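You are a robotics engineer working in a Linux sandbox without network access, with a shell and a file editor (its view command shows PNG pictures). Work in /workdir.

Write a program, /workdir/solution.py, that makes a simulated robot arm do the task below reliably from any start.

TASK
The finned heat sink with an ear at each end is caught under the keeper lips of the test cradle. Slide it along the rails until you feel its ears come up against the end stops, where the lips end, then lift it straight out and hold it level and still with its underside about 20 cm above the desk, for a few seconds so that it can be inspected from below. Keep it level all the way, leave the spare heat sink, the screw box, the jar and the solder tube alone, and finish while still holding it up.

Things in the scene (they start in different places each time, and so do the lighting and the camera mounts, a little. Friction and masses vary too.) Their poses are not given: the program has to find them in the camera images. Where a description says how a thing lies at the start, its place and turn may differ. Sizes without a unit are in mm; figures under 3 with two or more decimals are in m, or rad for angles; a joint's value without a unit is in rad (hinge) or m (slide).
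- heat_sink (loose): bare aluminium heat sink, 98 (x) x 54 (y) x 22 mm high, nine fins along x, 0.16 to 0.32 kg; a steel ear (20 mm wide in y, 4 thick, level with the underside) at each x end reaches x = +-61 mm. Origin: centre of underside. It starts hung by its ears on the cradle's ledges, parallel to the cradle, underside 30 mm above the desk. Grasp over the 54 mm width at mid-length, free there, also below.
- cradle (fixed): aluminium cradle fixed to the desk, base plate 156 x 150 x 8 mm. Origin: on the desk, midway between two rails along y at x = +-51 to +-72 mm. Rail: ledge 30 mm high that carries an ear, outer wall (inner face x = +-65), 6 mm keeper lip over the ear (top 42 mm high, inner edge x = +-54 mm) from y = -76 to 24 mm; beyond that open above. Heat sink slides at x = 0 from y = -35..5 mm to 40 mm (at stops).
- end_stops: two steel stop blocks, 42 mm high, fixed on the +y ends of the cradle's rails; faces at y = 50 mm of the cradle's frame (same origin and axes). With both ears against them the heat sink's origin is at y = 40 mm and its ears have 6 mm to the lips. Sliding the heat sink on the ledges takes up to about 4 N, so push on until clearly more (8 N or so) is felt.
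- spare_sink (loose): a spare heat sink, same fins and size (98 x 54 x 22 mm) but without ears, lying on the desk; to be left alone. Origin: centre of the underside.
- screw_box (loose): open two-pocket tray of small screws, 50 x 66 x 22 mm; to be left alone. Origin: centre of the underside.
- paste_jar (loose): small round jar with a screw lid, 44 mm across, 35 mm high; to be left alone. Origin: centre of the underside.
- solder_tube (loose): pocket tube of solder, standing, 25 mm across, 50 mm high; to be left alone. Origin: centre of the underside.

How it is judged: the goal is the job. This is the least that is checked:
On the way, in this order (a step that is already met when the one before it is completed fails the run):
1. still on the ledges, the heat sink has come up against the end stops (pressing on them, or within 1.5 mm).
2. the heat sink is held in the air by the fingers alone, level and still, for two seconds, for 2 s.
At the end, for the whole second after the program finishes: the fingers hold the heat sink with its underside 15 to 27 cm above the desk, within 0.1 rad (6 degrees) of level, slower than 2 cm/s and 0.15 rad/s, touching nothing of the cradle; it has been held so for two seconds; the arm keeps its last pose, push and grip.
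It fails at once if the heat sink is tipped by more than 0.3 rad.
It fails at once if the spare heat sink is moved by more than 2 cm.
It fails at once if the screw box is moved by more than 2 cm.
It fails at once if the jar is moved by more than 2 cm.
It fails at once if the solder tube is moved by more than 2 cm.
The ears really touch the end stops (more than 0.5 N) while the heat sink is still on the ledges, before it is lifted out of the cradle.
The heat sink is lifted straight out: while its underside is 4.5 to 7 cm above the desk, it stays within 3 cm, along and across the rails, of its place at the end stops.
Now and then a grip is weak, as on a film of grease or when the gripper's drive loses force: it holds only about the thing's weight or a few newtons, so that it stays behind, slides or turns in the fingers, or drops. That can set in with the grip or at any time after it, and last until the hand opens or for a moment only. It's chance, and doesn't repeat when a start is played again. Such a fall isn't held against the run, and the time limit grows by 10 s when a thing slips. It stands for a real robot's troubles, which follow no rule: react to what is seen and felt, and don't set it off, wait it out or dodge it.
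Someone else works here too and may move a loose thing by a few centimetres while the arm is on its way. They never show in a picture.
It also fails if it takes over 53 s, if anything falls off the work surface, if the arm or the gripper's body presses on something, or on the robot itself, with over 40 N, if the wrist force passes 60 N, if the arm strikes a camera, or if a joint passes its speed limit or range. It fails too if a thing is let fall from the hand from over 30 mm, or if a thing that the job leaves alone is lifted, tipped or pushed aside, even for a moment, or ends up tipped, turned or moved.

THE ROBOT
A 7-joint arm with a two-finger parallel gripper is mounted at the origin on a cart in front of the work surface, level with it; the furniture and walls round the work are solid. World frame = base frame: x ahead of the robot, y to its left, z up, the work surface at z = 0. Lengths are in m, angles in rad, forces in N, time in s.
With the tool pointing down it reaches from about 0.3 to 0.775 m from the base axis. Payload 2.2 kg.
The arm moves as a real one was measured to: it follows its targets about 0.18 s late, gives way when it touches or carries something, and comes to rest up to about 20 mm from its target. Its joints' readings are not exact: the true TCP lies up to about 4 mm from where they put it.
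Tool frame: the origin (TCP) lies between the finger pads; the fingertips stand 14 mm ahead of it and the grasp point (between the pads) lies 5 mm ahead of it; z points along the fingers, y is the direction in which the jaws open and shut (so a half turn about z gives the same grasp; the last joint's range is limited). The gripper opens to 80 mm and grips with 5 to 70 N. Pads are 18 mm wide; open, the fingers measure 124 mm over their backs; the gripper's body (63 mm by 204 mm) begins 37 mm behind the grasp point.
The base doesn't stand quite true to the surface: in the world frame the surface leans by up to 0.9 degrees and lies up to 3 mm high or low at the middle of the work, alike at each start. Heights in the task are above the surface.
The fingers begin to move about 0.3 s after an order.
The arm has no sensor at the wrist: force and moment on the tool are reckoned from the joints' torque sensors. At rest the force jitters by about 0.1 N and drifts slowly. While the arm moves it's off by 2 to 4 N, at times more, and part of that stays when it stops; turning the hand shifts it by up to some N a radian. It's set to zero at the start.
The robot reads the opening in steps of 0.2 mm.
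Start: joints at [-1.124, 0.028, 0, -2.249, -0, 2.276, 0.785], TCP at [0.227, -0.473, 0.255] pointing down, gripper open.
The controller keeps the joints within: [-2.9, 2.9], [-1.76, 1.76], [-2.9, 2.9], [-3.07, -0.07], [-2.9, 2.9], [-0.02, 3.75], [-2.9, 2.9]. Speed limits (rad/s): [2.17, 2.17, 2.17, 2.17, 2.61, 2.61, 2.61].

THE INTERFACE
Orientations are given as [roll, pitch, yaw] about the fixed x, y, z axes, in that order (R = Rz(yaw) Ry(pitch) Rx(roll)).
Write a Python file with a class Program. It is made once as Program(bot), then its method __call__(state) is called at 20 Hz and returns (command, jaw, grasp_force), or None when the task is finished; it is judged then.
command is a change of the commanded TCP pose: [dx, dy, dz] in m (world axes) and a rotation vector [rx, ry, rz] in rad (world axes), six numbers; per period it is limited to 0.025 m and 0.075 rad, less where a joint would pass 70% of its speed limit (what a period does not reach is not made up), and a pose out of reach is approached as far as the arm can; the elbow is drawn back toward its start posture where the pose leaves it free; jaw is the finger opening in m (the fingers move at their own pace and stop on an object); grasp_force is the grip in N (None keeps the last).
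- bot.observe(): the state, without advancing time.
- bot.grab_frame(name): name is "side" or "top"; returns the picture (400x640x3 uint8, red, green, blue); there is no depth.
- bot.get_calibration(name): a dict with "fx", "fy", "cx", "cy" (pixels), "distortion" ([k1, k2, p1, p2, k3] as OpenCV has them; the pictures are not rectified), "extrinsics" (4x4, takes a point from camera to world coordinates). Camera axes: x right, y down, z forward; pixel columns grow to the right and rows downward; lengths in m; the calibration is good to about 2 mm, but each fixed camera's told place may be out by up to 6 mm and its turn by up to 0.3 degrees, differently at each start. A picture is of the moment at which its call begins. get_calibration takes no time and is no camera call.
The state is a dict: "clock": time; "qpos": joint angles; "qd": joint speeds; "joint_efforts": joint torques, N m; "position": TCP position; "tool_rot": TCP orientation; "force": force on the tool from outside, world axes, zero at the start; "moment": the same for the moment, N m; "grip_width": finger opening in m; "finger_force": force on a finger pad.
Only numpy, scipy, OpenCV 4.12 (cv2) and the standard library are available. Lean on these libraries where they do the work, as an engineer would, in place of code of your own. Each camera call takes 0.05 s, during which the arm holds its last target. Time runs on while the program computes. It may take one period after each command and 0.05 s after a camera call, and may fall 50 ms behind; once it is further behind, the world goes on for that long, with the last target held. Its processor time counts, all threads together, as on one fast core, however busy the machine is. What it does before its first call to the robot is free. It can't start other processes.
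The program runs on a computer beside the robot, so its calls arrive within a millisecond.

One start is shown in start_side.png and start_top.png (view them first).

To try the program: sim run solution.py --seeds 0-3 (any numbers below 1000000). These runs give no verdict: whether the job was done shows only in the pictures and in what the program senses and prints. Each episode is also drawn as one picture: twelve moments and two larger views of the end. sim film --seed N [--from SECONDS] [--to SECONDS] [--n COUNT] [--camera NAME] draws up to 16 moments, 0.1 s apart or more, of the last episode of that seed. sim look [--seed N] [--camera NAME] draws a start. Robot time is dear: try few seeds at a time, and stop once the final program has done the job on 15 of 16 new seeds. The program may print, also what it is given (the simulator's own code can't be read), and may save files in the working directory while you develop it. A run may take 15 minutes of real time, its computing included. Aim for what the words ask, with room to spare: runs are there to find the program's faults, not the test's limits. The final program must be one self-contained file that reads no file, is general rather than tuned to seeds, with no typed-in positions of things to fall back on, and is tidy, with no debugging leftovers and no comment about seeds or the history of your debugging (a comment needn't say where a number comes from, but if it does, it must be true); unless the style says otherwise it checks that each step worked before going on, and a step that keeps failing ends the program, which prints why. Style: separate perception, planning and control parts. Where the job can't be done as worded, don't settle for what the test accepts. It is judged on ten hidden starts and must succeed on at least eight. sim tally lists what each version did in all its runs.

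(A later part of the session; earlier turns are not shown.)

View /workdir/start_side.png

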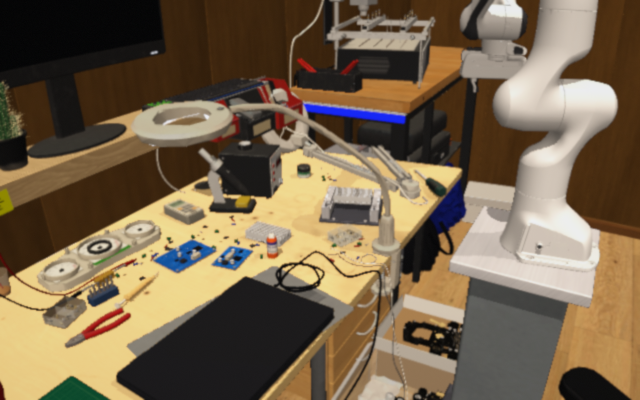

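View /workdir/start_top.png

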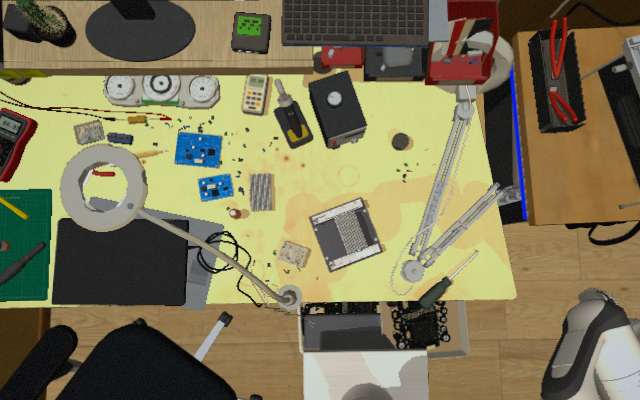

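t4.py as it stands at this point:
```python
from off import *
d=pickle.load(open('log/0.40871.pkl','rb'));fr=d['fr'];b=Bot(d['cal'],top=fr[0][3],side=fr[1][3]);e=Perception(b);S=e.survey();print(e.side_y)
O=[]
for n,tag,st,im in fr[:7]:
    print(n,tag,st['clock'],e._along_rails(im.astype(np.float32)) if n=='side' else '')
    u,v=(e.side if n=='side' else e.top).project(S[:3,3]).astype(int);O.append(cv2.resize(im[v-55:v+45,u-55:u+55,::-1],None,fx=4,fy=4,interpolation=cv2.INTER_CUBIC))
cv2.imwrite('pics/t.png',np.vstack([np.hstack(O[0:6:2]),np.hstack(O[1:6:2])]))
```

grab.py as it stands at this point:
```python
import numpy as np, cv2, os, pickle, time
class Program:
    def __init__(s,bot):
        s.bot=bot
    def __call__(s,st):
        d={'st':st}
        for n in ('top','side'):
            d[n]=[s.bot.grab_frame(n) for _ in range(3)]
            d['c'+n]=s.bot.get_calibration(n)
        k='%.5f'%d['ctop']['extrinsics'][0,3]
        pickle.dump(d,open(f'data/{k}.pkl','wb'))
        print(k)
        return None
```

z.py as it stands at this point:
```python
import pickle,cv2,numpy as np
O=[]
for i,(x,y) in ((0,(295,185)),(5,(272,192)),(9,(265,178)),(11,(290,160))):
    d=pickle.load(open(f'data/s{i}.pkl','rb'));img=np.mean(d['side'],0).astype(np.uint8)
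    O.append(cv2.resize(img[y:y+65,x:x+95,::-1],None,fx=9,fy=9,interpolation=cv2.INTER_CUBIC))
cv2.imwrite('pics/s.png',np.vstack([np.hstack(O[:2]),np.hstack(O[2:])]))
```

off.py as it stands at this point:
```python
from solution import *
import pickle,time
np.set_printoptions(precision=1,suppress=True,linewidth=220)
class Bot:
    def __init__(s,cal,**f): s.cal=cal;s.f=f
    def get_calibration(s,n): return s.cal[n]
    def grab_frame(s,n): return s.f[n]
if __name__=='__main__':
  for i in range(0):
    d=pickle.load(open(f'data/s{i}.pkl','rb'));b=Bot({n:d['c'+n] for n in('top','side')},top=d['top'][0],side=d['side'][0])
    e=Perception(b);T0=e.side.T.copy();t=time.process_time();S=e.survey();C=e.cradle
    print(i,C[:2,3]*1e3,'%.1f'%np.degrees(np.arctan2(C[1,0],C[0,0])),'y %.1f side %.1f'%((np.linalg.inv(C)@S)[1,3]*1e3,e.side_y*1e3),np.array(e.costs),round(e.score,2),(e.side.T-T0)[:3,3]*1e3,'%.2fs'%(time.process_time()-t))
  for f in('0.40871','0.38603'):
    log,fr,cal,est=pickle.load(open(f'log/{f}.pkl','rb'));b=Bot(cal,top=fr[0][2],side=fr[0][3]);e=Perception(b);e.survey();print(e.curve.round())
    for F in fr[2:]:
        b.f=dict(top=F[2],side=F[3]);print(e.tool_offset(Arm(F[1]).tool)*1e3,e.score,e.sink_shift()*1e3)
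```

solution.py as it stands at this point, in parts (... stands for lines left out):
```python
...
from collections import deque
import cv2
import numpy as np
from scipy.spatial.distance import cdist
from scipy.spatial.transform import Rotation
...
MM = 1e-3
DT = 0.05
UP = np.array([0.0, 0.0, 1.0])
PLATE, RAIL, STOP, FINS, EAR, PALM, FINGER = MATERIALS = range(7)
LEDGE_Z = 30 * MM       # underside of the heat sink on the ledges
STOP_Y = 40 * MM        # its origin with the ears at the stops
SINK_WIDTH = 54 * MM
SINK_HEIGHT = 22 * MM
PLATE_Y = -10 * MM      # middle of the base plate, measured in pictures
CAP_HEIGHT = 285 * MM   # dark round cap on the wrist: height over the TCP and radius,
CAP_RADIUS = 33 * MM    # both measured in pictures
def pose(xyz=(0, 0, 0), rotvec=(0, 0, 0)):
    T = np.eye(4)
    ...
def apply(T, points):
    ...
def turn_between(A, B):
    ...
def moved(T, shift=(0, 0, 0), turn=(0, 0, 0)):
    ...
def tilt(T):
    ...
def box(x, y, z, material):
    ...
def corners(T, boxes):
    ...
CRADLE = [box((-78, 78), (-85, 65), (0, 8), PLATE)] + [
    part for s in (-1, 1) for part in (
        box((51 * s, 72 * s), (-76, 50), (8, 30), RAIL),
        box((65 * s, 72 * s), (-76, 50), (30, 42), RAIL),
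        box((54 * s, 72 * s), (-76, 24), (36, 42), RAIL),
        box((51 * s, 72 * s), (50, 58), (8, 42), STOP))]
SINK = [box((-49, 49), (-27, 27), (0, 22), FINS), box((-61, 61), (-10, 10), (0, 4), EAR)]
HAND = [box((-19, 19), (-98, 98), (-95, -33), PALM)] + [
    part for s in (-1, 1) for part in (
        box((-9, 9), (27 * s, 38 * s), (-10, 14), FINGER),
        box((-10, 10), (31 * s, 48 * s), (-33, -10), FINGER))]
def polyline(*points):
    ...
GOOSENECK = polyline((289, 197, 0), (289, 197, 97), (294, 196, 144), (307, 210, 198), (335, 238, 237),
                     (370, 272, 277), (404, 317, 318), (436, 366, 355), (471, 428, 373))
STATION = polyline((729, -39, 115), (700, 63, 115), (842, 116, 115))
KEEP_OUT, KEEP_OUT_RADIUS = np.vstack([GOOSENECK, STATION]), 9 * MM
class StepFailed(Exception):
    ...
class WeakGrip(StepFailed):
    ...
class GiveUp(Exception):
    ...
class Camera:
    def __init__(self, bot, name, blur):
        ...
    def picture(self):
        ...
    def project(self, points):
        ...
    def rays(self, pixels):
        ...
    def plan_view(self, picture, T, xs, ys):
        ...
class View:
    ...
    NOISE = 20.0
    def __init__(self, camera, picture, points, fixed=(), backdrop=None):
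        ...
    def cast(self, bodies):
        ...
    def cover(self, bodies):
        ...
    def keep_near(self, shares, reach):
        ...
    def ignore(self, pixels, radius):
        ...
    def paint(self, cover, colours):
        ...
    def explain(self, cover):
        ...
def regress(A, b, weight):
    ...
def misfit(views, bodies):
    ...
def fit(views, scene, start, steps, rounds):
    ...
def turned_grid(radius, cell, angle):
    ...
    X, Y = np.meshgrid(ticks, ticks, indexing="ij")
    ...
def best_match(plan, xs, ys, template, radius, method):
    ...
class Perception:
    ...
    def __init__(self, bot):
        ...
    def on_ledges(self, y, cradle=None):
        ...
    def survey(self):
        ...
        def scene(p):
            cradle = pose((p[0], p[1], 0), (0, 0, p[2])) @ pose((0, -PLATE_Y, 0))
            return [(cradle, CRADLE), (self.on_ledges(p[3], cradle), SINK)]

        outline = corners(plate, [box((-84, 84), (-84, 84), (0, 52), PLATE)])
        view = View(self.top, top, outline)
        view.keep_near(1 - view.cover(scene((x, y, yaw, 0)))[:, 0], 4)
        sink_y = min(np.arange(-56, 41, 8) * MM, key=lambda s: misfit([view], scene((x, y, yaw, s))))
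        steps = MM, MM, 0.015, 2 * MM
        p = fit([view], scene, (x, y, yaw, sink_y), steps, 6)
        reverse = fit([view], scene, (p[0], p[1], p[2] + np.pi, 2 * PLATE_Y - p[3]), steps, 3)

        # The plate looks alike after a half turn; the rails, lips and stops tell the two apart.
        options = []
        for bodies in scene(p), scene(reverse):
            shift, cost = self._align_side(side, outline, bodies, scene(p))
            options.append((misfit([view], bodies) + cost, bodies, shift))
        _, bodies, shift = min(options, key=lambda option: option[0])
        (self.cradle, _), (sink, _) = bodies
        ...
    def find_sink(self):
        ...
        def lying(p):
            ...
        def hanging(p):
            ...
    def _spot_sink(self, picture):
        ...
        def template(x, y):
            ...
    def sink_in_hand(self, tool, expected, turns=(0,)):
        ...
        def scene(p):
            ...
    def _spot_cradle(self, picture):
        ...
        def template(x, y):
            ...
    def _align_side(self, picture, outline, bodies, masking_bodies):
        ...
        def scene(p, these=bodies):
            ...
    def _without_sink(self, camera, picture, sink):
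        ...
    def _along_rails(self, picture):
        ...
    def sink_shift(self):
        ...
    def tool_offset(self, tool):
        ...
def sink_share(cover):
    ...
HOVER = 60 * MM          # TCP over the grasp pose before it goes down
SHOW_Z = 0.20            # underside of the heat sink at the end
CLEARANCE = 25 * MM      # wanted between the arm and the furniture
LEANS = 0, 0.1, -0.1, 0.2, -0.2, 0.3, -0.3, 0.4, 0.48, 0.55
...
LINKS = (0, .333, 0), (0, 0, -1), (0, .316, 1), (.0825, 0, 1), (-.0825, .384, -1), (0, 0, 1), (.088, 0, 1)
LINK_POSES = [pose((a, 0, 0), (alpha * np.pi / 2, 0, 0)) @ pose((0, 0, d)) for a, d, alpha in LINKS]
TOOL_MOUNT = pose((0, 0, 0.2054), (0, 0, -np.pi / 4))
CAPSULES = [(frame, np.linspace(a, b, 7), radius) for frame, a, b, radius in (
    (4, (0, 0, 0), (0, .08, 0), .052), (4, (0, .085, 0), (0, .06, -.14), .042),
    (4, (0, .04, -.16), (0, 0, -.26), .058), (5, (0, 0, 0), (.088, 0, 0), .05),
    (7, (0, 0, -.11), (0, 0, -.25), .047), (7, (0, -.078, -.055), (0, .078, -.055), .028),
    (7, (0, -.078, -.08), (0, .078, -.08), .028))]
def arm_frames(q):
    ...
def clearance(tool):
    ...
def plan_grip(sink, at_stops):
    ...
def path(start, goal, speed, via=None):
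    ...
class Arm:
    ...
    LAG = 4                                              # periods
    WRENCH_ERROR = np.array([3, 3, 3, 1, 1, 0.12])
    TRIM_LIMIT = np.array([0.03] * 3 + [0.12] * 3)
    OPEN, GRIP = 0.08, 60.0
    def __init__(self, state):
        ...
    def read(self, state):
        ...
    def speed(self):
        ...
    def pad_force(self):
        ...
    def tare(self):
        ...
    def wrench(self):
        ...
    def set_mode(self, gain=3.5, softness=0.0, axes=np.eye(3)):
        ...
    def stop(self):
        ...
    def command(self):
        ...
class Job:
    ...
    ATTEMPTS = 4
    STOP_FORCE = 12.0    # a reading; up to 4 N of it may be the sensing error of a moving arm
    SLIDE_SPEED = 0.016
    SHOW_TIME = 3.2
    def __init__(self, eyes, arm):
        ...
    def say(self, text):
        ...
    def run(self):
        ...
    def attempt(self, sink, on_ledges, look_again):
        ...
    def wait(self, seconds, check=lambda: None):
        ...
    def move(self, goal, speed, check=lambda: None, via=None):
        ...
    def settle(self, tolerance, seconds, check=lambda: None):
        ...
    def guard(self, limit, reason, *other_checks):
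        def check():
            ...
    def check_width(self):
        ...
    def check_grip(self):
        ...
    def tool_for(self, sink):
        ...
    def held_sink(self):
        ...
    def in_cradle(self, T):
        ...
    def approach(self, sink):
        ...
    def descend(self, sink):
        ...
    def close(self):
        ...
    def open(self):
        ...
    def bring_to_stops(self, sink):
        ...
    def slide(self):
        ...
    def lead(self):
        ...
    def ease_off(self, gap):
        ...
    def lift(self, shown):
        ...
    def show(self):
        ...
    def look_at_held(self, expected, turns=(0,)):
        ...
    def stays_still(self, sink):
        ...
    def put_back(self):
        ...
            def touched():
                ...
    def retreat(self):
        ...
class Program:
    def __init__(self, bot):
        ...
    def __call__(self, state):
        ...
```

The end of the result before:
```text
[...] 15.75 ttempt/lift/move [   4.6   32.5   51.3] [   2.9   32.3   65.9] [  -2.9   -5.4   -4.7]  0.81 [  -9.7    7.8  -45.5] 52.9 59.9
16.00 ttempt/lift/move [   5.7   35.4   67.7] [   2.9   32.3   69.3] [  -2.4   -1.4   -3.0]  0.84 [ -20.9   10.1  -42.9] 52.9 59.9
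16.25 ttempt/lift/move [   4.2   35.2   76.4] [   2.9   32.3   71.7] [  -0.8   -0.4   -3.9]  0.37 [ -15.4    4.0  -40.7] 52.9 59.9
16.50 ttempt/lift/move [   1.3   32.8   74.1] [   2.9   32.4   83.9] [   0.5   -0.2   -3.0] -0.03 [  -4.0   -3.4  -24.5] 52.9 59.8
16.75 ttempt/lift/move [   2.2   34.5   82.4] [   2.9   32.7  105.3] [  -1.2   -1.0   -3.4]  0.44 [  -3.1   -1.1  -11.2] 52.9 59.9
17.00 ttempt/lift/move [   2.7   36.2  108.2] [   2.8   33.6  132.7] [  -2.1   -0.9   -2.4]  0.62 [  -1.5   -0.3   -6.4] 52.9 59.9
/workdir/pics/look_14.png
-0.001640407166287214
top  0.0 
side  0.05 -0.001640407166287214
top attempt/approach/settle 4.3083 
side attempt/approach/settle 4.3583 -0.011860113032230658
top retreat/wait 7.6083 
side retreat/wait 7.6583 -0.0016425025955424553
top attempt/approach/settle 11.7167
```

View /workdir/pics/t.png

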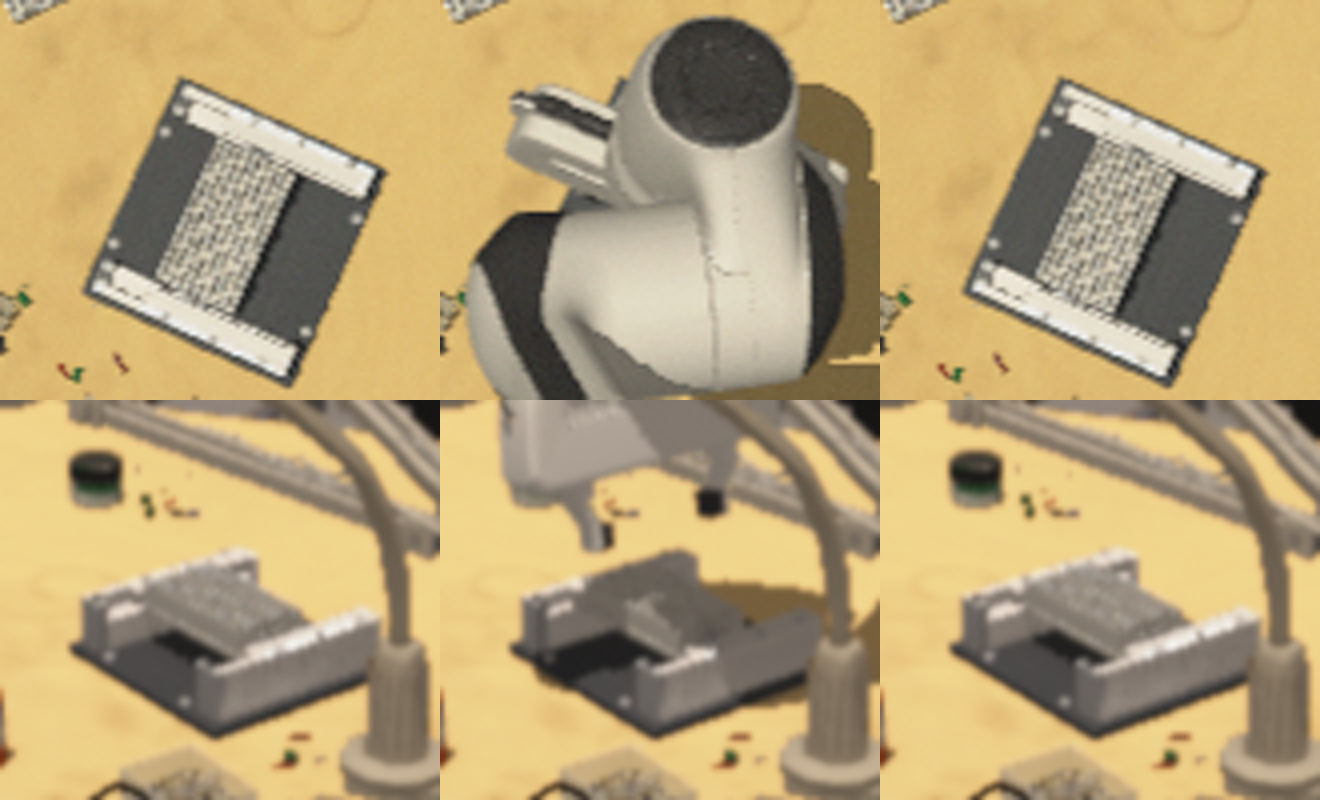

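```bash
cd /workdir; cat > m.py <<'E'
import cv2,numpy as np
L=[cv2.putText(cv2.resize(cv2.imread(f)[150:310,255:415],None,fx=1.4,fy=1.4,interpolation=cv2.INTER_CUBIC),str(100+i),(3,18),0,.6,(0,0,255),2) for i,f in enumerate(open('looks.txt').read().split())]
cv2.imwrite('pics/t.png',np.vstack([np.hstack(L[i:i+9]) for i in range(0,36,9)]))
E
python3 m.py
```

View /workdir/pics/t.png

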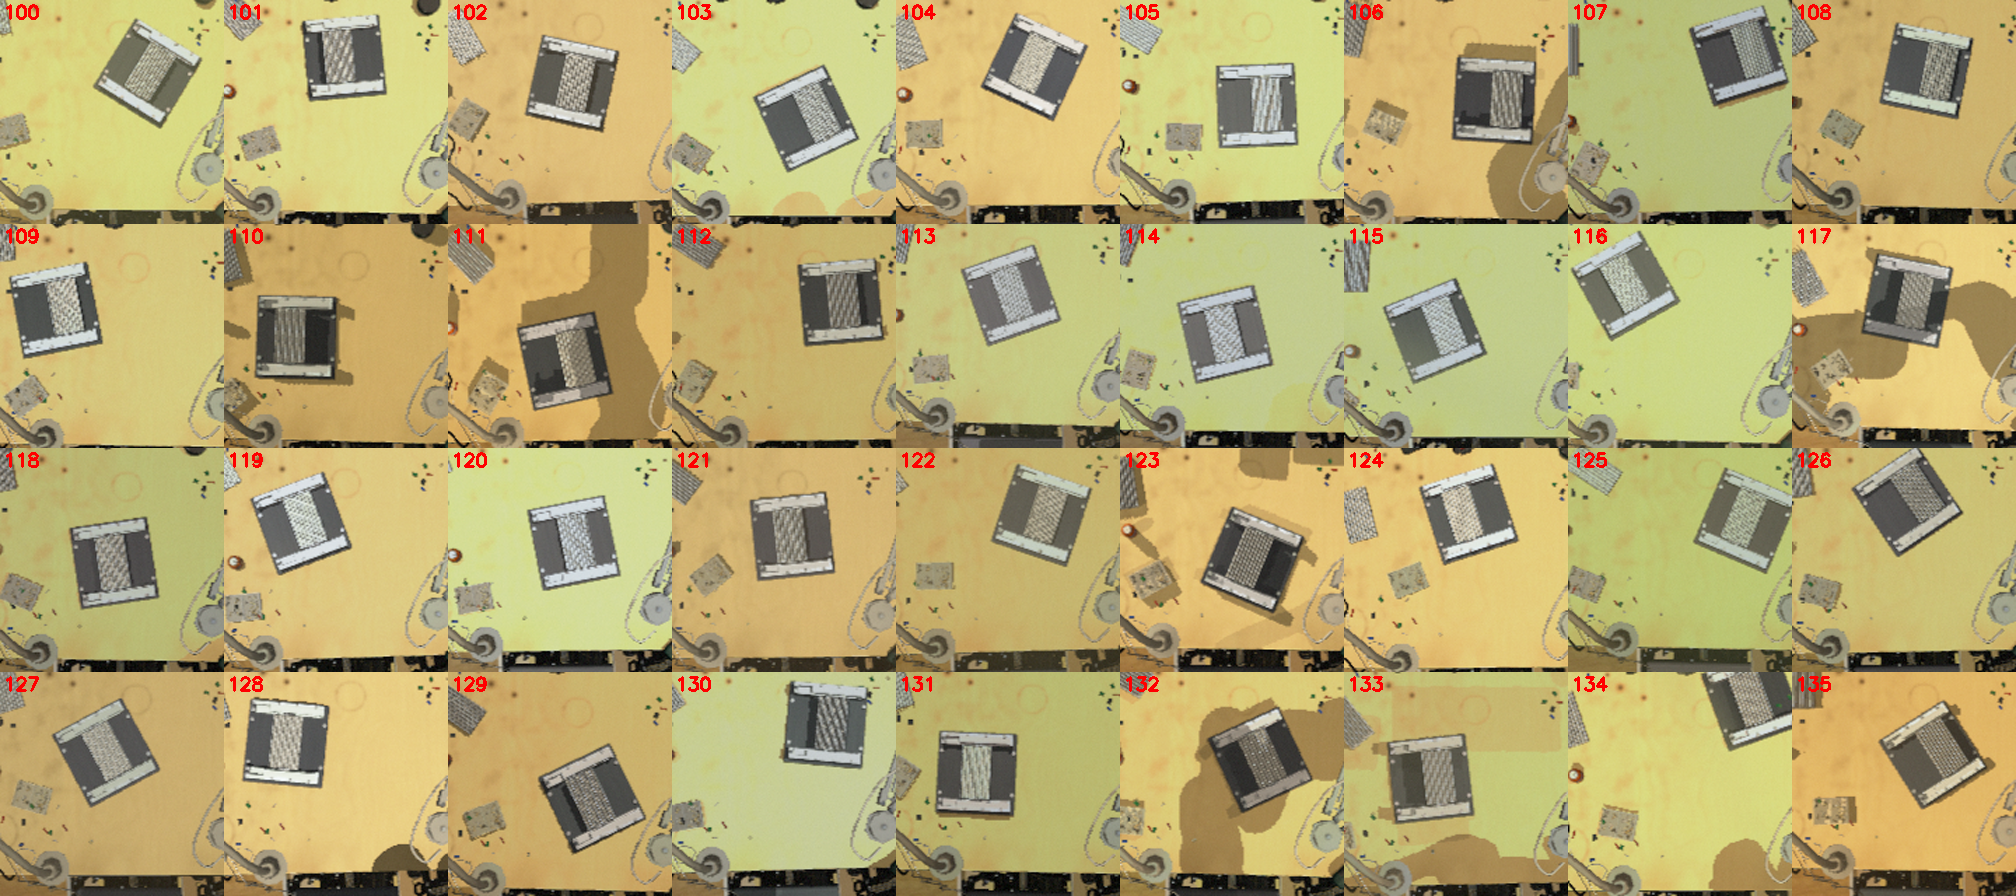

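```bash
cd /workdir; sim run grab.py --seeds 106,110,111,112,117,123,126,132,133,134 > g.txt; python3 - <<'E'
import re,os
for s,k in re.findall(r'seed (\d+): ran.*?printed:\s+([\d.]+)',open('g.txt').read(),re.S): os.rename(f'data/{k}.pkl',f'data/s{s}.pkl')
s=open('solution.py').read()
s=s.replace("            options.append((misfit([view], bodies) + cost, bodies, shift))\n","            options.append((misfit([view], bodies) + cost, bodies, shift))\n            self.costs=getattr(self,'costs',[])+[misfit([view], bodies),cost]\n")
open('solution.py','w').write(s)
E
cat > t5.py <<'E'
from off import *
O=[]
for i in list(range(12))+[106,110,111,112,117,123,126,132,133,134]:
    d=pickle.load(open(f'data/s{i}.pkl','rb'));b=Bot({n:d['c'+n] for n in('top','side')},top=d['top'][0],side=d['side'][0])
    e=Perception(b);T0=e.side.T.copy();S=e.survey();C=e.cradle;c=np.array(e.costs)
    b.f=dict(top=d['top'][1],side=d['side'][1]);S2,on=e.find_sink()
    print(i,C[:2,3]*1e3,'%.1f'%np.degrees(np.arctan2(C[1,0],C[0,0])),'y %.1f side %.1f'%((np.linalg.inv(C)@S)[1,3]*1e3,e.side_y*1e3),c[2:]-c[:2],(e.side.T-T0)[:3,3]*1e3,on,(np.linalg.inv(S)@S2)[:3,3]*1e3,round(e.info[2]/e.info[3],3))
    if i in(111,117,132,110):
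        r=[]
        for cam in e.cameras:
            v=View(cam,d[cam.name][0].astype(np.float32),corners(C,CRADLE));cv=v.cover([(C,CRADLE),(S,SINK)]);v.keep_near(1-cv[:,0],3)
            r+=[cv2.resize(x.reshape(*v.shape,3)[...,::-1].clip(0,255).astype(np.uint8),(400,330),interpolation=cv2.INTER_CUBIC) for x in(v.pixels,cv@v.explain(cv)[1])]
        O.append(np.hstack(r))
cv2.imwrite('pics/t.png',np.vstack(O))
E
OMP_NUM_THREADS=1 python3 t5.py
```

View /workdir/pics/t.png

```text
0 [454.5 105.1] -24.3 y -2.8 side -1.6 [160.1 258.4] [ 5.4 -1.5  9.4] True [-0.5 -0.   0. ] 1.009
1 [533.3 121.9] 30.9 y -19.5 side -17.4 [ 98.2 119.7] [ 1.2  2.4 -3.5] True [0.3 0.9 0. ] 1.013
2 [438.9 139.8] -28.2 y -4.2 side -5.6 [176.2 227.5] [-1.1 -3.4  5.3] True [-0.3 -1.   0. ] 1.007
3 [538.2   3.1] 5.7 y -16.2 side -16.4 [128.9 153.9] [-2.   0.4 -3.2] True [ 0.1 -0.5  0. ] 1.0
4 [531.9   7.7] -29.1 y -19.3 side -17.4 [163.4 157.7] [-3.9 -3.7  2.7] True [0.1 0.5 0. ] 1.035
5 [477.9 222. ] -33.3 y -35.9 side -33.4 [149.5 341.1] [-0.5 -0.9  1.3] True [-0.5  1.3  0. ] 1.048
6 [519.5  70. ] -8.5 y -9.6 side -8.9 [133.9 225.8] [-1.3 -0.7 -0.1] True [-0.9  0.1  0. ] 1.031
7 [547.3 117.5] -18.8 y -1.1 side 1.5 [162.  256.9] [-1.3 -1.4  1.3] True [0.1 0.  0. ] 1.027
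8 [539.6 115. ] 19.7 y -18.0 side -18.8 [167.6 119.8] [ 2.1  3.9 -5.2] True [ 0. -0.  0.] 1.022
9 [544.   76.5] 19.0 y 2.8 side 5.3 [182.6 163.5] [ 3.7 -3.4 10.8] True [0.7 0.2 0. ] 1.013
10 [535.4  80.9] -24.2 y -30.5 side -28.6 [116.8 160.8] [-2.  -3.5  4.7] True [0.2 0.3 0. ] 1.007
11 [572.2 -20.4] -32.3 y 4.0 side 2.4 [206.1  79.6] [-15.8  -7.   -5.6] True [-0.8 -0.7  0. ] 1.003
106 [489.  -15.1] -2.7 y -28.2 side -27.8 [125.2 113.7] [-4.6 -1.4 -2.6] True [ 1.3 -1.3  0. ] 1.01
110 [454.6 148.5] 0.0 y 1.6 side 1.1 [148.3 947. ] [ -8.8  -0.  -10.6] True [ 0.9 -0.5  0. ] 0.999
111 [422.4  68.1] -169.2 y 7.5 side 8.0 [-63.8  44.1] [-1.3  1.  -3.7] True [-0.3  0.4  0. ] 1.016
112 [532.3   0.2] 3.8 y -11.8 side -12.1 [130.8 152.6] [ 7.1  7.9 -7.6] True [-0.1  0.5  0. ] 1.016
117 [510.8  72.3] 170.2 y 4.3 side 6.0 [-118.3  -14.4] [ 2.4 -1.5  5.7] True [-2.4  0.3  0. ] 1.03
123 [448.6  41.5] -21.6 y -1.1 side -2.5 [149.4 147.5] [ 7.1  5.2 -1.7] True [-1.1 -1.   0. ] 1.03
126 [551.5  55.1] 33.1 y -29.4 side 20.3 [135.5 102.8] [-3.  -0.  -3.8] True [-0.5 -1.4  0. ] 1.041
132 [492.3   5.3] 26.4 y -11.8 side -11.8 [34.3 14. ] [ 1.7 -1.1  4. ] True [0.2 0.1 0. ] 1.004
133 [476.3 136.6] 5.2 y -26.5 side -25.2 [ 36.5 196.2] [8.9 4.3 2.1] True [1.  0.4 0. ] 1.013
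134 [625.8 -48. ] 19.2 y -1.7 side 0.1 [154.1 131.5] [-0.7 -2.8  4.8] True [-0.  -0.4  0. ] 1.006
```

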